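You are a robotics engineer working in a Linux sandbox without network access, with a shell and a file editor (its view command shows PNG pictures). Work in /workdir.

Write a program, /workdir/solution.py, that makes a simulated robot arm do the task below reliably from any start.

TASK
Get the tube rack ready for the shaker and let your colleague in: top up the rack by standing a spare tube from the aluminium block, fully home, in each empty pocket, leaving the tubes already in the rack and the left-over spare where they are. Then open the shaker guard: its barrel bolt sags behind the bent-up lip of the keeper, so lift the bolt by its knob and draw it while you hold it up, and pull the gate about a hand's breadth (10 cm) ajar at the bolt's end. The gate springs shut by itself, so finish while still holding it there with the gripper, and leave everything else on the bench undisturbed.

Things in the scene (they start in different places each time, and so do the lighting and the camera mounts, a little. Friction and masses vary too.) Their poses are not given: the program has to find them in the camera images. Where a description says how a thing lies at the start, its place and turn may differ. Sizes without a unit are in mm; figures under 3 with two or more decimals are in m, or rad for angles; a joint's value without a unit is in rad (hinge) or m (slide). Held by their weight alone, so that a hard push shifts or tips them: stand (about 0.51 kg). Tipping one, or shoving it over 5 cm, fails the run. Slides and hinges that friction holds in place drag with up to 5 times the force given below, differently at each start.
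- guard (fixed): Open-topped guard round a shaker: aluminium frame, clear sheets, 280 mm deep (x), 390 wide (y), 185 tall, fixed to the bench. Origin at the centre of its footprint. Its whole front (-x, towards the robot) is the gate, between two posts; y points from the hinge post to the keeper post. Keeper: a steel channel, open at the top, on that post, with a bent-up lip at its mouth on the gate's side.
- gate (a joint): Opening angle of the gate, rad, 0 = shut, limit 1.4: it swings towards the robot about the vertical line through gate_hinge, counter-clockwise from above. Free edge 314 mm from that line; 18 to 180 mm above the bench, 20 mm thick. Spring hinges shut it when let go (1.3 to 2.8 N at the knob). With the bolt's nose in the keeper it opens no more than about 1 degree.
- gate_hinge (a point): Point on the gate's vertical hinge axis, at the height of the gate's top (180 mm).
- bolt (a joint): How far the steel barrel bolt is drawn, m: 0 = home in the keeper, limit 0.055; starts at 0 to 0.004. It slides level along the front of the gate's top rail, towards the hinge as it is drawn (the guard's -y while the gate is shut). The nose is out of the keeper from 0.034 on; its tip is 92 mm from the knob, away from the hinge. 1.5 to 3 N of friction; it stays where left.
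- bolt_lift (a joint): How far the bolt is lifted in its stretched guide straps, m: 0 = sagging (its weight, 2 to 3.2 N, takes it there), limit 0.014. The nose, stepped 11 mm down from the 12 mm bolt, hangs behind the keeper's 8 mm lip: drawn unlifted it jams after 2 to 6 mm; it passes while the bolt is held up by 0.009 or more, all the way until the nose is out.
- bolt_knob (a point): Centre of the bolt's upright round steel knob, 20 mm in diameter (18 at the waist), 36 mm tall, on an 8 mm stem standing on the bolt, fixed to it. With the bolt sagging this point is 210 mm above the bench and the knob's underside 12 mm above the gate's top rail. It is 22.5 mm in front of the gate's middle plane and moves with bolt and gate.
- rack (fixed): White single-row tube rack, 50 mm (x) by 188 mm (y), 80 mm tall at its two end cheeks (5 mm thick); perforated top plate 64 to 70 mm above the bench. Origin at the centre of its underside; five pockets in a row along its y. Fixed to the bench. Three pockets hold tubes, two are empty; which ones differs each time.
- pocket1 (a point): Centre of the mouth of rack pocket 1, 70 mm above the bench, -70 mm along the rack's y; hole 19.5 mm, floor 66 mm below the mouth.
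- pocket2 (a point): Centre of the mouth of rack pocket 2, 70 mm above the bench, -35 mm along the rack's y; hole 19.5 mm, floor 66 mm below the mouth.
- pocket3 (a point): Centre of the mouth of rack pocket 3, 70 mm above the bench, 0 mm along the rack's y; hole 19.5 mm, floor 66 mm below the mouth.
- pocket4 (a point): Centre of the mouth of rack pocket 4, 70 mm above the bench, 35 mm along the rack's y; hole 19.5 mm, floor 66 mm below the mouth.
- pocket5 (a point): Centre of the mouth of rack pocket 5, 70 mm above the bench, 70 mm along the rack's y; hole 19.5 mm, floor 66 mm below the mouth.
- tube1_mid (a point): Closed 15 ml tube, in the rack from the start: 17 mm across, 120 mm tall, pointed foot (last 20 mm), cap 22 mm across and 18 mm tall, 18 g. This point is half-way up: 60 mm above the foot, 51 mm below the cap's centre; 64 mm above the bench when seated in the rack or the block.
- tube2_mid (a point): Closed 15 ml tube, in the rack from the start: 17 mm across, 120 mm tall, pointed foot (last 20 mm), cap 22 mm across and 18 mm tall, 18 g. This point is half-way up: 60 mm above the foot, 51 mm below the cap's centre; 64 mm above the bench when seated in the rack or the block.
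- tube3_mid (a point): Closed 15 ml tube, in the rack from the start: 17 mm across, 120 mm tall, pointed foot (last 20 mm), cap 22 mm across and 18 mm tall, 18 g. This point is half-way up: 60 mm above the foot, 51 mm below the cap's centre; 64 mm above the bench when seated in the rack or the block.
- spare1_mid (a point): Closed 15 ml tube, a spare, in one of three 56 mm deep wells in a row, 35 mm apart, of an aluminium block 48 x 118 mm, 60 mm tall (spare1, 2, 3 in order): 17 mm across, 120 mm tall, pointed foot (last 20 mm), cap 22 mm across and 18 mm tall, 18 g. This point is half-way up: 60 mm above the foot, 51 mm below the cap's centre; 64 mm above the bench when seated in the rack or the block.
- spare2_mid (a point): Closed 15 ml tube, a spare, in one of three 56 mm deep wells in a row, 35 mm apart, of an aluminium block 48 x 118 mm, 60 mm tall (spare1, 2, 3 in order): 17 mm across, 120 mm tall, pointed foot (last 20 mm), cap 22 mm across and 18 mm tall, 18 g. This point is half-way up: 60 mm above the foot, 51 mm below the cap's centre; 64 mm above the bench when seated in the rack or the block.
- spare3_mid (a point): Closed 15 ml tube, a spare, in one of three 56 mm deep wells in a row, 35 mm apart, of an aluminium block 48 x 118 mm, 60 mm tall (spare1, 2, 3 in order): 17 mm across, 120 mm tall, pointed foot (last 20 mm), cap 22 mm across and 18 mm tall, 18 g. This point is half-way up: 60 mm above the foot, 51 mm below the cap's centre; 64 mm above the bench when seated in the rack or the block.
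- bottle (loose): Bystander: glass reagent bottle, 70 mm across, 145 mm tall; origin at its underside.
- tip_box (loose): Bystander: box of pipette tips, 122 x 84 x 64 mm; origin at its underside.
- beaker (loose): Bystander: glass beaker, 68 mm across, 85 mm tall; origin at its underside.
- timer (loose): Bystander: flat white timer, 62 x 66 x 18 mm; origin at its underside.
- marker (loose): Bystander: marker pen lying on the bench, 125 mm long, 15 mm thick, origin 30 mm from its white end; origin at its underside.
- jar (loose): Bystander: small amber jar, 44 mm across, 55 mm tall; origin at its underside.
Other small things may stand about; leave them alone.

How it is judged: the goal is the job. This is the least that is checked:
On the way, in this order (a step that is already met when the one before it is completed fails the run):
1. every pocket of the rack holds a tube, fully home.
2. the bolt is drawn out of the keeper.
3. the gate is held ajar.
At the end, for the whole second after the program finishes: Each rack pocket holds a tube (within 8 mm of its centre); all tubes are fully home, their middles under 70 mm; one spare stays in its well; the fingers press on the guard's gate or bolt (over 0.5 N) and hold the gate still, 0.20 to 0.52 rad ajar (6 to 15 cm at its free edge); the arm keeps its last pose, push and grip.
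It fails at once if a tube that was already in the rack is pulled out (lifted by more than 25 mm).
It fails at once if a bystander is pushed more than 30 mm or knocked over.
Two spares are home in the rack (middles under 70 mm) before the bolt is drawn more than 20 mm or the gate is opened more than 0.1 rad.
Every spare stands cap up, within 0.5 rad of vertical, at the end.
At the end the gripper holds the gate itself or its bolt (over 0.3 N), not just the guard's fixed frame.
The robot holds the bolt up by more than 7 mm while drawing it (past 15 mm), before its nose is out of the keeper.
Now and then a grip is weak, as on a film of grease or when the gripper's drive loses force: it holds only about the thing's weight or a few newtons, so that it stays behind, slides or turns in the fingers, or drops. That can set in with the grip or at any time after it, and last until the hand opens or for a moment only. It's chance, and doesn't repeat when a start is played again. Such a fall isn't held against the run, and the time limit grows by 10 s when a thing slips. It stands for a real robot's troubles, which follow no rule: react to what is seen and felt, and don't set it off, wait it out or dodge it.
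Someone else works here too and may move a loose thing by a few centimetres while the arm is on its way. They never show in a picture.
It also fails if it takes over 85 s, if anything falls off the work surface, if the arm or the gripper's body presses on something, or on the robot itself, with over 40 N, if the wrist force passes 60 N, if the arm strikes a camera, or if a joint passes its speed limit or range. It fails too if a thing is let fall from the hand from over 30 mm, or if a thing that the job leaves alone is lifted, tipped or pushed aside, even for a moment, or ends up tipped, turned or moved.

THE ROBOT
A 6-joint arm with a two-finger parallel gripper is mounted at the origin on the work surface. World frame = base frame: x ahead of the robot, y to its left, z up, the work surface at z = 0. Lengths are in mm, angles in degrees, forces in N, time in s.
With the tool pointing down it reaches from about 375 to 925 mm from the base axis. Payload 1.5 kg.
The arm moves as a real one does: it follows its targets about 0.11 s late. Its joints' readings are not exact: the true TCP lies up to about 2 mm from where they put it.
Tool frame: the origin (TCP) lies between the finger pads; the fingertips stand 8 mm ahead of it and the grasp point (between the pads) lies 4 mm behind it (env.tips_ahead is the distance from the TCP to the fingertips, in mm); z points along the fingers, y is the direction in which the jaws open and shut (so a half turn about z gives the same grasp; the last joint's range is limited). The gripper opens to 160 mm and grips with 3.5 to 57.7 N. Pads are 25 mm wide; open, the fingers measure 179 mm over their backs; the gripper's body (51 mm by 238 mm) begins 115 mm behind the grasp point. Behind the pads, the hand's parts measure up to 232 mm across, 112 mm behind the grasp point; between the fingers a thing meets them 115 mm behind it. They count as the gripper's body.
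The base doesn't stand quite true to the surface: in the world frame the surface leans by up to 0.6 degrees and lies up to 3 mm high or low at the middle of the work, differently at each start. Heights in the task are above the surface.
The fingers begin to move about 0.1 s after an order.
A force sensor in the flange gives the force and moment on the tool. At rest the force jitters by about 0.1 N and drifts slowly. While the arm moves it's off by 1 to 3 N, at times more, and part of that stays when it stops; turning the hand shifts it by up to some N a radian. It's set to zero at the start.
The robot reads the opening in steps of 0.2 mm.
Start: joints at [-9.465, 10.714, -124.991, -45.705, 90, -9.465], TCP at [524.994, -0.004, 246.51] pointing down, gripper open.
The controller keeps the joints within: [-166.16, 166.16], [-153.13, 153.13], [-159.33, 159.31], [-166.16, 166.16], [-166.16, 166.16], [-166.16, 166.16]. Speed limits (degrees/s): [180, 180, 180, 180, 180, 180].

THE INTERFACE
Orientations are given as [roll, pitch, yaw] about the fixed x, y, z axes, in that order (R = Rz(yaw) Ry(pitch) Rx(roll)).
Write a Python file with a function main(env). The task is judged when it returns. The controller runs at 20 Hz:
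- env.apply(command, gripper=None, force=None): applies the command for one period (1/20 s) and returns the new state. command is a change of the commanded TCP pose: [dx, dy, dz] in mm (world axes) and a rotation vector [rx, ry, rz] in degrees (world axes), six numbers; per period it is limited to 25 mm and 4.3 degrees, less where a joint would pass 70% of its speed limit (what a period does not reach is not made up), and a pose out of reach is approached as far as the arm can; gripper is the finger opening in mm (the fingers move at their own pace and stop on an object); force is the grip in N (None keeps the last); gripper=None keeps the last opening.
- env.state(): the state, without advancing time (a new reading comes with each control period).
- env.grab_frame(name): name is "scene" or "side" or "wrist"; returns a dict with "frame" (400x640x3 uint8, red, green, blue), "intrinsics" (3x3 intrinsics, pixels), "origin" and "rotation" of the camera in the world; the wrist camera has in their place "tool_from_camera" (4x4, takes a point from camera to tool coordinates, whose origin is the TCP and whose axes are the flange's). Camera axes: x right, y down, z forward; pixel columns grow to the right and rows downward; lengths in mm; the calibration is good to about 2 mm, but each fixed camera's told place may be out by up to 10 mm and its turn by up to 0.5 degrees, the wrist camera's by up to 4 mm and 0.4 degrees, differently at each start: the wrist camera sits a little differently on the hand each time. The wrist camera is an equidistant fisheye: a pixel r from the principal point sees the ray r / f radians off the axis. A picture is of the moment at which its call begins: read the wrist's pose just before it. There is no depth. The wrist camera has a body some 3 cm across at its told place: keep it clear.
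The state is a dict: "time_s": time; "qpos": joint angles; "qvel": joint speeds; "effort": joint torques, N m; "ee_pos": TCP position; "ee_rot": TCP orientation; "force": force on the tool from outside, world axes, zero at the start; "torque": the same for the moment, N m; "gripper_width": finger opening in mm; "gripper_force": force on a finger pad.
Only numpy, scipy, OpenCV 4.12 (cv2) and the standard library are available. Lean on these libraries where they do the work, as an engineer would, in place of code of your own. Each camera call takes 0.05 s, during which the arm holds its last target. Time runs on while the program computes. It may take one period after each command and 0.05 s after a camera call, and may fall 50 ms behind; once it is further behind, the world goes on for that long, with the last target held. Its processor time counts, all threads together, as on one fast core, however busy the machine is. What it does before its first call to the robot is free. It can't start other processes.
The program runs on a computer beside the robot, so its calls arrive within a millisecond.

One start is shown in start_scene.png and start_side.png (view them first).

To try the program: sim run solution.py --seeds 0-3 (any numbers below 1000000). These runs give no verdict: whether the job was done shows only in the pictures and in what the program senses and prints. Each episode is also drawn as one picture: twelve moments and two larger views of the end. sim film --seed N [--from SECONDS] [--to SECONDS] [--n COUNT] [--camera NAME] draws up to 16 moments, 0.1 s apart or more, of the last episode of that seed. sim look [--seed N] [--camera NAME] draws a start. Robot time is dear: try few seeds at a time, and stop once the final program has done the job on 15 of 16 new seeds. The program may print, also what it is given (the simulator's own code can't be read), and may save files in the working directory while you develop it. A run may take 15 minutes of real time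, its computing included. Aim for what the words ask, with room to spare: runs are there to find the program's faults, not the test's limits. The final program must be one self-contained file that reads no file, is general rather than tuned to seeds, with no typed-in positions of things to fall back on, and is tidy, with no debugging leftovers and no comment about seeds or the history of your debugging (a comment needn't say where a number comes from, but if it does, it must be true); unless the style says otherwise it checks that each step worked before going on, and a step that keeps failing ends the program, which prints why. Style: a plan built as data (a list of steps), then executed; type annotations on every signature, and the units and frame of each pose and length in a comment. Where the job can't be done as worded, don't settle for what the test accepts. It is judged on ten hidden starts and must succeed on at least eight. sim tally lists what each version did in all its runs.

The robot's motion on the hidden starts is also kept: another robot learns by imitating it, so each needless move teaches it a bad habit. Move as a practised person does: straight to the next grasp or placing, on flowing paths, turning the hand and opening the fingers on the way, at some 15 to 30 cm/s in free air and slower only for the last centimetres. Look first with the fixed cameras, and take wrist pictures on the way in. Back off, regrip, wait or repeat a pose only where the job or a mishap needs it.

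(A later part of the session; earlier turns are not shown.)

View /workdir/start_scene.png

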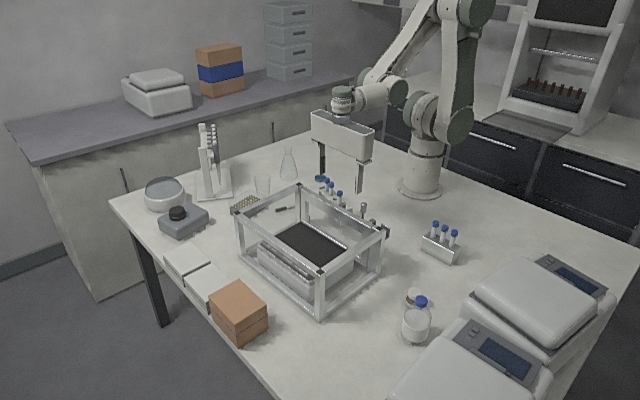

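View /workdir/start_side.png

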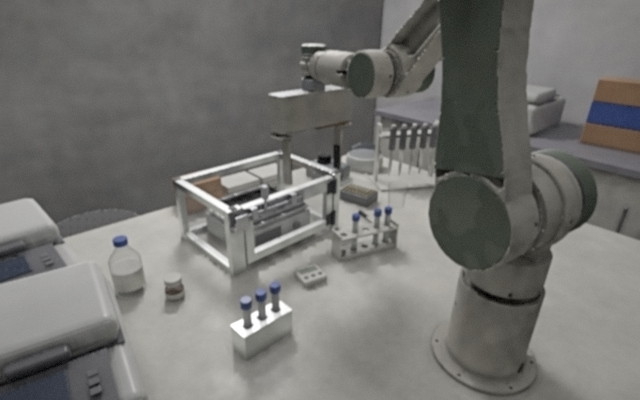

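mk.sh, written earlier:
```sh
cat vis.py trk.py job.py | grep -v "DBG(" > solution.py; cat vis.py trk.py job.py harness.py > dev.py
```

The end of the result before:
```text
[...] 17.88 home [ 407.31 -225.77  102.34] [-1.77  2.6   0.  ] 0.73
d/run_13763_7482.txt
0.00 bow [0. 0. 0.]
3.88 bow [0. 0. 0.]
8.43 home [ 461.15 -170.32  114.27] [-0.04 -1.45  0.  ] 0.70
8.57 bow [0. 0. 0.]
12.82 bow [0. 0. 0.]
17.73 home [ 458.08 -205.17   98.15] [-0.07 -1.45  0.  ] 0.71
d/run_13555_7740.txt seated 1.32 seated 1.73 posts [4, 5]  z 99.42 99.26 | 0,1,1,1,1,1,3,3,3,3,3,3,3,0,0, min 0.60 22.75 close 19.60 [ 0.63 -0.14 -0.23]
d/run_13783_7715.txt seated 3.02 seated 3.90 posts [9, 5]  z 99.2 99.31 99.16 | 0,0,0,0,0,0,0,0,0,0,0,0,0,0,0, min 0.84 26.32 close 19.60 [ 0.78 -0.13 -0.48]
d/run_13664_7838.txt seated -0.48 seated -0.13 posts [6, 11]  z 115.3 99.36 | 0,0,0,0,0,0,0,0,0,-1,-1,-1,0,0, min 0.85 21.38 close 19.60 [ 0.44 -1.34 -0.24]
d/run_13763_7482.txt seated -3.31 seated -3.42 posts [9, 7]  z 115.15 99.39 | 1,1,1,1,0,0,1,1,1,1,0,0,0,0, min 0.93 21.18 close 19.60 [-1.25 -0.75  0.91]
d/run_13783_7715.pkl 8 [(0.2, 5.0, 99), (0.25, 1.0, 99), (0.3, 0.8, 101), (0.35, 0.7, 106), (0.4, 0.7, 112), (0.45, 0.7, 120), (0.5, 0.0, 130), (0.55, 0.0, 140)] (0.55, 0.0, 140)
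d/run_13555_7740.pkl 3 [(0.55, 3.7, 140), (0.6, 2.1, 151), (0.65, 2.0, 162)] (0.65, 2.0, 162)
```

```bash
cd /workdir && bash mk.sh; grep -cE "DBG|seed" solution.py; wc -l solution.py; grep -n "def bow" -A32 solution.py; grep -n "def traverse" -A30 solution.py; cat ends.py
```

```bash
cd /workdir && cat job.py | sed -n 1,520p
```

```text
0
1192 solution.py
488:    def bow(self, start: Array, end: Array) -> Array:
489-        """Least sideways bow, at mid-way, that takes a stroke from `start` to `end` round the guard."""
490-        phase = np.linspace(0, np.pi, 40)[:, None]
491-        line = start + (end - start) * (1 - np.cos(phase)) / 2
492-        wanted = np.full(len(line), BERTH)
493-        for point in (start, end):  # an end that is close to the guard is left or neared at a slant
494-            slant = self.clearance(point) - 5 + 0.3 * np.linalg.norm(line - point, axis=1)
495-            wanted = np.minimum(wanted, slant)
496-        for depth in np.arange(0, 121, 5):
497-            bow = -depth * heading(self.pose[3])
498-            if (self.clearance(line + bow * np.sin(phase) ** 2) >= wanted).all():
499-                break
500-        return bow
501-
502-    def knob(self, drawn: float) -> Array:
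503-        """Top of the sagging knob with the gate shut and the bolt drawn by `drawn` mm."""
504-        return place(self.pose, KNOB - [0, drawn, 0])
505-
506-
507-@dataclass
508-class Rack(Fixture):
509-    """The rack; pockets are numbered -2 to 2 along its y once it has been recognised."""
510-    tubes: list[int] = field(default_factory=list)   # pockets that were full at the start
511-    filled: list[int] = field(default_factory=list)  # pockets filled since
512-    glimpses: list[tuple[View, list[Match]]] = field(default_factory=list)
513-
514-    def empty(self) -> list[int]:
515-        return [k for k in range(-2, 3) if k not in self.tubes + self.filled]
516-
517-    def point(self, pocket: int, height: float) -> Array:
518-        """Point on the axis of `pocket`, `height` mm above the bench."""
519-        return place(self.pose, np.array([0, pocket * PITCH, height]))
520-
809:    def traverse(self, change: Array) -> float:
810-        """Start a stroke of the hand pose by `change` across the bench, round the guard; returns when it ends."""
811-        arm = self.arm
812-        bow = self.guard.bow(arm.goal[:3], (arm.goal + change)[:3])
813-        end = arm.stroke(change)
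814-        middle = arm.stroke(bow, until=(arm.clock + end) / 2)
815-        return max(end, arm.stroke(-bow, start=middle, until=end))
816-
817-    # ---- tubes
818-
819-    def cap_depth(self) -> float:
820-        """A deep grip leaves a tube room to slide, but takes the gripper's body lower than the knob's top."""
821-        knob = self.guard.knob(self.drawn)
822-        stops = [self.block.spare] + [self.rack.point(k, 0) for k in self.rack.empty()]
823-        near = min(level_distance(knob, stop) for stop in stops) < HAND_RADIUS + KNOB_RADIUS + 20
824-        return SHALLOW_CAP_DEPTH if near else CAP_DEPTH
825-
826-    def grip_spare(self) -> None:
827-        """Go to the next spare and grip its cap, with the jaws across the row."""
828-        arm, block, rack = self.arm, self.block, self.rack
829-
830-        def pose(height: float) -> Array:
831-            """Hand pose `height` mm above the top of the spare's cap."""
832-            return np.r_[block.spare + UP * height, jaw_yaw(block.yaw, block.spare, block.yaw)]
833-
834-        def see_in_passing(view: View) -> None:
835-            self.guard.watch(view)
836-            rack.watch(view)
837-
838-        def see_block(view: View) -> None:
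839-            self.guard.watch(view)
import sys,glob,cv2,numpy as np
fs=sorted(glob.glob('pics/film_%s_*.png'%sys.argv[1]),key=lambda f:int(f.split('_')[-1][:-4]))
ims=[]
for f in fs:
    im=cv2.imread(f)[675:,600:][100:400,50:500].copy();cv2.putText(im,f.split('_')[-1],(5,20),0,.6,(0,255,255),2);ims.append(im)
while len(ims)%4: ims.append(ims[0]*0)
cv2.imwrite('d/e.png',np.vstack([np.hstack(ims[i:i+4]) for i in range(0,len(ims),4)]))
```

```text
# ---------------------------------------------------------------- the job

class Job:
    """What is known about the bench, and the steps of the job."""

    def __init__(self, env: Any) -> None:
        self.arm = Arm(env)
        views = look_from_outside(env)
        self.guard = Guard(find_guard(views[0]))
        self.guard.watch(self.arm.first_view)
        block, rack = tell_block_from_rack(views, find_rows(views))
        self.rack, self.rack_hidden = Rack(rack.pose), not rack.sure
        # The camera's side of the hand faces the rack, so that it sees the pockets on the way there.
        way_back = ((rack.pose if rack.sure else START) - block.pose)[:3]
        yaw = max(block.pose[3] + 90, block.pose[3] - 90, key=lambda y: heading(y) @ way_back)
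        self.block = Block(block.pose[:3] + heading(yaw) * PITCH + UP * CAP_TOP, yaw)
        self.grasp: Optional[Grasp] = None
        self.taken_from: Optional[Array] = None  # cap top of a spare that was gripped but is not yet in the rack
        self.held = np.zeros(3)  # top of the held cap when it was gripped, tool frame
        self.rest = np.zeros(3)  # force reading before the knob was gripped, world axes
        self.drawn = 2.0         # mm that the bolt is drawn; it starts at 0 to 4
        DBG('survey', self.guard.pose, block.pose, rack.pose, block.score, rack.score)

    def rise(self, height: float) -> None:
        """Let go and start rising to a TCP `height`; returns once the fingers are clear of the caps."""
        arm = self.arm
        arm.release()
        arm.stroke(UP * (height - arm.goal[2]))
        arm.run(lambda: arm.sent[2] > CAP_TOP + 30)

    def traverse(self, change: Array) -> float:
        """Start a stroke of the hand pose by `change` across the bench, round the guard; returns when it ends."""
        arm = self.arm
        bow = self.guard.bow(arm.goal[:3], (arm.goal + change)[:3])
        DBG('bow', bow)
        end = arm.stroke(change)
        middle = arm.stroke(bow, until=(arm.clock + end) / 2)
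        return max(end, arm.stroke(-bow, start=middle, until=end))

    # ---- tubes

    def cap_depth(self) -> float:
        """A deep grip leaves a tube room to slide, but takes the gripper's body lower than the knob's top."""
        knob = self.guard.knob(self.drawn)
        stops = [self.block.spare] + [self.rack.point(k, 0) for k in self.rack.empty()]
        near = min(level_distance(knob, stop) for stop in stops) < HAND_RADIUS + KNOB_RADIUS + 20
        return SHALLOW_CAP_DEPTH if near else CAP_DEPTH

    def grip_spare(self) -> None:
        """Go to the next spare and grip its cap, with the jaws across the row."""
        arm, block, rack = self.arm, self.block, self.rack

        def pose(height: float) -> Array:
            """Hand pose `height` mm above the top of the spare's cap."""
            return np.r_[block.spare + UP * height, jaw_yaw(block.yaw, block.spare, block.yaw)]

        def see_in_passing(view: View) -> None:
            self.guard.watch(view)
            rack.watch(view)

        def see_block(view: View) -> None:
            self.guard.watch(view)
            block.watch(view, arm.clock)
            arm.steer(pose(hover), until=min(arrival, arm.clock + 0.6))

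        def see_cap(view: View) -> None:
            if arm.tcp[2] > block.spare[2] + 25:
                block.watch(view, arm.clock)
            elif match := view.cap(block.spare, 8):
                block.spare, block.seen_at = match.point, arm.clock
            DBG('above', arm.tcp, block.spare - arm.goal[:3], block.seen_at - arm.clock)
            if level_distance(block.spare, arm.goal) > 8 or arm.clock - block.seen_at > 0.3:
                raise Mishap("the block has moved")
            arm.steer(np.r_[block.spare[:2], arm.goal[2:]])

        def over_block() -> bool:
            return arm.clock - block.seen_at < 0.3 and np.linalg.norm((arm.sent - arm.goal)[[0, 1, 3]]) < 8

        hover = 60.0  # mm, TCP above the cap
        block.seen_at = -np.inf
        far = level_distance(arm.tcp, block.spare) > 100
        self.rise(max(arm.goal[2], pose(hover + 25 * far)[2]))
        arrival = self.traverse((pose(hover) - arm.goal) * [1, 1, 0, 1])
        arm.stroke(pose(hover) - arm.goal, start=arrival - 1.0, until=arrival + 0.2)
        arm.run(lambda: rack.tubes or arm.clock > arrival - 0.9, see_in_passing)
        arm.run(lambda: level_distance(arm.sent, arm.goal) < 55)
        arm.run(lambda: over_block() or arm.clock > arrival + 2, see_block, every=3)
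        if not over_block():
            raise Mishap("no spare is in sight at the block")
        if self.taken_from is not None and level_distance(block.spare, self.taken_from) > PITCH / 2:
            raise GiveUp("a spare has fallen, and stands neither in its well nor in the rack")

        arm.stroke(pose(-self.cap_depth()) - arm.goal, speed=140)
        arm.run(arm.past(arm.end), see_cap, every=3)
        arm.run(arm.arrived())
        if self.rack_hidden and not rack.tubes:
            self.find_rack_again()
        arm.close(TUBE_GRIP)
        DBG('grip', arm.width, arm.tcp, block.spare)
        if abs(arm.width - 2 * CAP_RADIUS) > 2.5:
            raise Mishap(f"the fingers closed to {arm.width:.0f} mm, not on a cap")
        view, self.taken_from = arm.look(), block.spare
        self.held = (block.spare - arm.tcp) @ view.hand.axes * [1, 0, 1]
        self.grasp = Grasp(view, "blue", block.spare - 4 * UP, (22, 54))

    def find_rack_again(self) -> None:
        """Look once more with the fixed cameras, now that the arm has moved out of their way."""
        rows = find_rows(look_from_outside(self.arm.env))
        row = next(row for row in rows if level_distance(row.pose, self.block.spare) > 85)
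        DBG('again', rows)
        if row.score < 0.2:
            raise GiveUp("the rack is not in sight")
        self.rack.pose, self.rack.glimpses, self.rack_hidden = row.pose, [], False

    def feel_tube(self) -> None:
        """Raise if the fingers have closed on nothing."""
        if self.arm.width < 2 * TUBE_RADIUS - 3:
            raise Slipped("the tube slipped out of the fingers")

    def stand_in_rack(self) -> None:
        """Take the gripped spare to an empty pocket, leave it there and make sure that it is home."""
        arm, rack = self.arm, self.rack
        try:
            self.carry_and_insert()
        except Slipped:
            arm.halt()
            if level_distance(arm.tcp, rack.pose) > 200:
                raise
        for _ in range(TRIES):
            pocket, cap = self.let_go_and_look()
            if level_distance(cap.point, rack.point(pocket, CAP_TOP)) < 6.5:
                rack.filled.append(pocket)
                self.taken_from = None
                self.block.spare = self.block.spare - heading(self.block.yaw) * PITCH
                return
            print("Seating a tube that leans in its pocket.")
            self.reseat(pocket, cap.at_height(rack.point(pocket, CAP_TOP + PERCH)[2]))
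        raise GiveUp("a tube will not go fully home in its pocket")

    def let_go_and_look(self) -> tuple[int, Match]:
        """Open and rise; returns the pocket, so far empty, over which a cap now shows, and that cap."""
        arm, rack = self.arm, self.rack
        found: list[tuple[int, Match]] = []

        def see(view: View) -> None:
            for pocket in rack.empty() if rack.tubes else []:
                top = rack.point(pocket, CAP_TOP)
                match = next(iter(view.caps(top, 24)), None) or view.cap(top, 7)
                if match:
                    DBG('home', arm.tcp, match.point - top, match.score)
                    found.append((pocket, match))

        arm.release()
        if arm.tcp[2] > CAP_TOP + 12:  # the tube came down by itself: it needs time to settle
            arm.run(arm.past(arm.clock + 0.4))
        end = arm.stroke(UP * max(0.0, CAP_TOP + 85 - arm.goal[2]))
        arm.run(lambda: found or arm.clock > end + 0.6, see, every=3)
        if not found:
            raise Mishap("the tube is not in the rack")
        return found[0]

    def reseat(self, pocket: int, top: Array) -> None:
        """Grip the leaning tube whose cap top is at `top`, bring it upright and lower it again."""
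        arm, rack = self.arm, self.rack
        upright = rack.point(pocket, CAP_TOP + PERCH - SHALLOW_CAP_DEPTH)
        yaw = jaw_yaw(rack.pose[3] + 90, upright, arm.goal[3])
        lean = heading(yaw) * ((top - upright) @ heading(yaw))  # closing takes out the lean across the row
        arm.opening = OPENING + 12
        arm.stroke((np.r_[upright + lean, yaw] - arm.goal) * [1, 1, 0, 1])
        arm.stroke(UP * (upright[2] - arm.goal[2]), start=arm.end - 0.2, speed=120)
        arm.run(arm.arrived())
        arm.close(TUBE_GRIP / 2)
        arm.run(arm.past(arm.stroke(2 * UP - lean, speed=40)))
        if arm.width > 2 * TUBE_RADIUS - 3:
            self.lower_tube(upright[2] - PERCH)

    def carry_and_insert(self) -> None:
        """Carry the tube to the nearest empty pocket and lower it to the floor."""
        arm, rack = self.arm, self.rack
        top = self.held.copy()  # top of the cap, tool frame

        def pocket() -> int:
            return min(rack.empty(), key=lambda k: level_distance(rack.point(k, 0), self.block.spare))

        def pose(foot: float) -> Array:
            """Hand pose that puts the tube's foot over the pocket, `foot` mm above the bench."""
            yaw = jaw_yaw(rack.pose[3] + 90, rack.pose, arm.goal[3])
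            point = rack.point(pocket(), foot) if rack.tubes else rack.point(0, foot) - short * heading(yaw)
            return np.r_[point + UP * TUBE_LENGTH - hand_axes(yaw) @ top + swing * heading(yaw), yaw]

        def see(view: View) -> None:
            shift = self.grasp.shift(view)
            if -1.5 < shift < np.inf:  # a shift this way means that the cap has slid towards the fingertips
                sight = self.held - arm.mount[:3, 3]
                angle = np.arctan2(-sight[0], sight[2]) - shift * (shift > 1) / np.linalg.norm(sight)
                top[2] = arm.mount[2, 3] - sight[0] / np.tan(angle)
            self.guard.watch(view)
            rack.watch(view, [view.hand.tcp + view.hand.axes @ top])
            DBG('carry', arm.tcp, top, rack.pose)
            arm.steer(pose(foot), until=min(arrival, arm.clock + 0.6))

        foot = CAP_TOP + 16       # mm above the bench: clear of the other tubes
        swing, short = 0.0, 45.0  # mm along the row: past the pocket, and short of the rack's middle until it is known
        arm.nudge(LIFT_DRIFT * heading(bearing(arm.tcp)))
        arm.stroke(UP * (pose(foot)[2] - arm.goal[2]), speed=230)
        arm.run(lambda: arm.sent[2] > pose(CAP_TOP - 35)[2], feel=self.feel_tube)
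        arrival = self.traverse(pose(foot) - arm.goal)
        arm.run(arm.past(arm.clock + 0.3), see, self.feel_tube, every=5)
        arm.run(lambda: level_distance(arm.sent, rack.pose) < 230 or level_distance(arm.sent, arm.goal) < 130,
                feel=self.feel_tube)
        arm.run(lambda: rack.tubes or arm.clock > arrival, see, self.feel_tube, every=3)
        short = 120.0  # if the empty pockets are still unknown, go to where the camera sees the whole rack
        arm.run(lambda: rack.tubes or arm.clock > arrival + 2, see, self.feel_tube)
        if not rack.tubes:
            raise GiveUp("cannot tell which pockets are empty")
        arm.run(lambda: level_distance(arm.sent, arm.goal) < 10, see, self.feel_tube, every=5)

        # A tube that has turned between the pads has its foot off along them: `swing` mm makes up for that.
        foot = MOUTH + 4
        for swing in (0.0, 8.0, -8.0, 16.0, -16.0):
            end = arm.stroke(pose(foot) - arm.goal, speed=150)
            arm.run(arm.past(end - 0.3), see, self.feel_tube, every=3)
            seated = pose(CAP_TOP - TUBE_LENGTH)[2]
            self.lower_tube(seated)
            if arm.tcp[2] < seated + 11:
                return
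            foot = MOUTH + 14
            arm.stroke(UP * (pose(foot)[2] - arm.goal[2]), speed=120)
            arm.run(arm.arrived(4), feel=self.feel_tube)
        raise GiveUp("the tube keeps catching on its way into the pocket")

    def lower_tube(self, seated: float) -> None:
        """Lower the tube, giving way sideways, until something stops it or the TCP is well past height `seated`."""
        arm = self.arm
        free = [arm.force]
        end = arm.stroke(UP * (seated + 10 - arm.goal[2]), speed=80)
        arm.stroke(UP * -22, start=end - 0.45, speed=22)
        while arm.strokes:
            arm.tick()
            self.feel_tube()
            if arm.tcp[2] > seated + MOUTH + 4:
                free.append(arm.force)
                continue
            push = arm.force - np.mean(free[-4:], axis=0)
            DBG('push', arm.tcp[2] - seated, push)
            arm.nudge(give_way(push * [1, 1, 0], 1.5, 0.08))
            if push[2] > (3.5 if arm.tcp[2] < seated + 11 else 8):
                arm.ease_off(up=1.5)
                DBG('seated', arm.tcp[2] - seated)
                return

    # ---- guard

    def grip_knob(self) -> None:
        """Go to the bolt's knob and grip it, with the jaws across the gate."""
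        arm, guard = self.arm, self.guard
        DBG('posts', [guard.agreeing(post) for post in POSTS[:2]])

        def pose(height: float) -> Array:
            """Hand pose `height` mm above the top of the knob."""
            top = guard.knob(self.drawn)
            return np.r_[top + UP * height, jaw_yaw(guard.pose[3] + 90, top, arm.goal[3])]

        def see(view: View) -> None:
            guard.watch(view)
            arm.steer(pose(hover), until=min(arrival, arm.clock + 0.6))

        hover = 35.0  # mm, TCP above the knob
        if arm.tcp[2] > POSTS[0, 2] and level_distance(arm.tcp, pose(0)) < 60:
            arm.release()  # a second try: the open fingers slide along the gate, either side of the knob
        else:
            self.rise(pose(hover)[2])
            self.look_at_unsure_posts()
            arrival = arm.stroke(pose(hover) - arm.goal, until=arm.end + 0.6)
            arm.run(lambda: level_distance(arm.sent, arm.goal) < 90)
            arm.run(lambda: level_distance(arm.sent, arm.goal) < 7, see)
        arm.stroke(pose(-KNOB_DEPTH) - arm.goal, speed=110)
        arm.run(arm.arrived())
        self.rest = arm.force
        DBG('knob', arm.tcp, guard.pose)
        arm.close(KNOB_GRIP, self.give_way_to_gate)
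        DBG('close', arm.width, arm.force - self.rest)
        if abs(arm.width - 2 * KNOB_RADIUS) > 3:
            self.drawn = max(2.0, self.drawn - 16)  # after a slip, the bolt may have stayed further behind
            raise Mishap(f"the fingers closed to {arm.width:.0f} mm, not on the knob")
        self.grasp = Grasp(arm.look(), "grey", guard.knob(self.drawn), (22, 34))

    def look_at_unsure_posts(self) -> None:
        """Take the camera over a front post if the pictures so far have not pinned it down."""
        arm, guard = self.arm, self.guard
        for post in POSTS[:2]:
            if guard.agreeing(post) < 2:
                yaw = arm.goal[3]
                above = np.r_[place(guard.pose, post) + 90 * UP - 70 * heading(yaw), yaw]
                end = arm.stroke(above - arm.goal, start=arm.end - 0.3)
                arm.run(lambda: guard.agreeing(post) >= 3 or arm.clock > end + 0.6, guard.watch)
                if guard.agreeing(post) < 2:
                    raise Mishap("a front post of the guard is not in sight")

    def give_way_to_gate(self) -> None:
        """Yield across the shut gate, which the keeper holds."""
        across = heading(self.guard.pose[3])
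        self.arm.nudge(give_way(across * ((self.arm.force - self.rest) @ across), 2.5, 0.05))

    def draw_bolt(self) -> None:
        """Lift the bolt over the keeper's lip and draw it while holding it up."""
        arm = self.arm
        along = heading(self.guard.pose[3] - 90)
        start, drawn = arm.tcp, self.drawn

        def travelled() -> float:
            return (arm.tcp - start) @ along

        def feel() -> None:
            push = arm.force - self.rest
            DBG('bolt', arm.tcp, arm.width, np.array([push @ along, push[2]]))
            self.give_way_to_gate()
            arm.nudge(give_way(UP * min(push[2], 0), 7, 0.08))  # the bolt is at the top of its straps
            if arm.width < 2 * KNOB_RADIUS - 3:  # the knob has passed the edge of the pads
                self.drawn = max(drawn, drawn + travelled() - 19)
                raise Mishap("the knob slipped out of the fingers")
            if push @ along < -22:
                self.drawn = drawn + travelled()
                arm.ease_off()
                raise Mishap("the bolt jammed")

        if drawn > BOLT_DRAW - 6:  # a new grip on a bolt that is already out
            return
        arm.run(arm.past(arm.stroke(UP * BOLT_LIFT, speed=45)), feel=feel)
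        if abs(self.grasp.shift(arm.look())) > 1.5:
            raise Mishap("the knob did not come up with the fingers")
        arm.run(arm.past(arm.stroke(along * (BOLT_DRAW - drawn), speed=60)), feel=feel)
        slip = min(abs(self.grasp.shift(arm.look())), 15)
        self.drawn = BOLT_DRAW - slip
        if slip > 4:
            raise Mishap("the knob slid between the fingers")

    def gate_angle(self, point: Array) -> float:
        """Degrees by which the gate is open when the knob is at `point`."""
        hinge = place(self.guard.pose, HINGE)
        return (bearing(point[:3] - hinge) - bearing(self.guard.knob(self.drawn) - hinge) + 180) % 360 - 180

    def swing_gate(self, angle: float, feel: Optional[Callable[[], None]] = None) -> None:
        """Take the hand round the hinge, turning with the gate, until that is open by `angle` degrees."""
        arm = self.arm
        hinge, first = place(self.guard.pose, HINGE), self.gate_angle(arm.goal)
        spoke = np.r_[(arm.goal[:3] - hinge)[:2], 0]
        start = arm.goal.copy()
        for share in np.linspace(0, 1, 8 + int(abs(angle - first)))[1:]:
            turn = (angle - first) * (1 - np.cos(np.pi * share)) / 2
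            arm.goal = start + np.r_[rpy_matrix([0, 0, turn]) @ spoke - spoke, turn]
            arm.tick()
            if feel:
                feel()
        arm.run(arm.arrived(), feel=feel)

    def pull_gate(self) -> None:
        """Pull the gate ajar and stay there; after a mishap, first let it back against the frame."""
        arm = self.arm
        width = arm.width

        def feel() -> None:
            pull = (arm.force - self.rest) @ heading(self.guard.pose[3] + self.gate_angle(arm.tcp))
            DBG('pull', arm.tcp, arm.width, pull)
            if pull > 16:
                arm.ease_off()
                raise Mishap("the gate does not open")
            if abs(arm.width - width) > 3:
                raise Mishap("the fingers lost their hold on the knob")

        try:
            self.swing_gate(GATE_ANGLE, feel)
            if abs(self.gate_angle(arm.tcp) - GATE_ANGLE) > 3 or arm.state["gripper_force"] < 1:
                raise Mishap("the gate is not held ajar")
        except Mishap:
            if arm.width < 2 * KNOB_RADIUS - 3:  # the gate has sprung shut: come back above the knob
                self.rise(arm.goal[2] + 50)
            self.swing_gate(0.0)
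            raise


# ---------------------------------------------------------------- the plan

@dataclass(frozen=True)
class Step:
    """One step of the plan; after a mishap the plan resumes `back` steps before it."""
    name: str
    action: Callable[[Job], None]
    back: int = 0


def build_plan() -> list[Step]:
    """The steps of the job, in order."""
    plan = []
    for which in ("first", "second"):
        plan += [Step(f"grip the {which} spare", Job.grip_spare),
                 Step(f"stand the {which} spare in the rack", Job.stand_in_rack, back=1)]
    return plan + [Step("grip the bolt's knob", Job.grip_knob),
                   Step("lift and draw the bolt", Job.draw_bolt, back=1),
                   Step("pull the gate ajar", Job.pull_gate, back=2)]


def execute(plan: Sequence[Step], job: Job) -> None:
    """Run the steps, going back after a mishap; a step that fails TRIES times ends the job."""
    failures = [0] * len(plan)
    index = 0
    while index < len(plan):
        step = plan[index]
        DBG(step.name)
        try:
            step.action(job)
            index += 1
        except Mishap as mishap:
            job.arm.halt()
            failures[index] += 1
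            if failures[index] == TRIES:
                raise GiveUp(f"could not {step.name} in {TRIES} tries: {mishap}") from mishap
            print(f"Trying again to {step.name}: {mishap}.")
            index -= step.back


def main(env: Any) -> None:
    try:
        execute(build_plan(), Job(env))
    except GiveUp as reason:
        print(f"Stopped: {reason}.")
    else:
        print("The rack is full and the gate is held ajar.")
```

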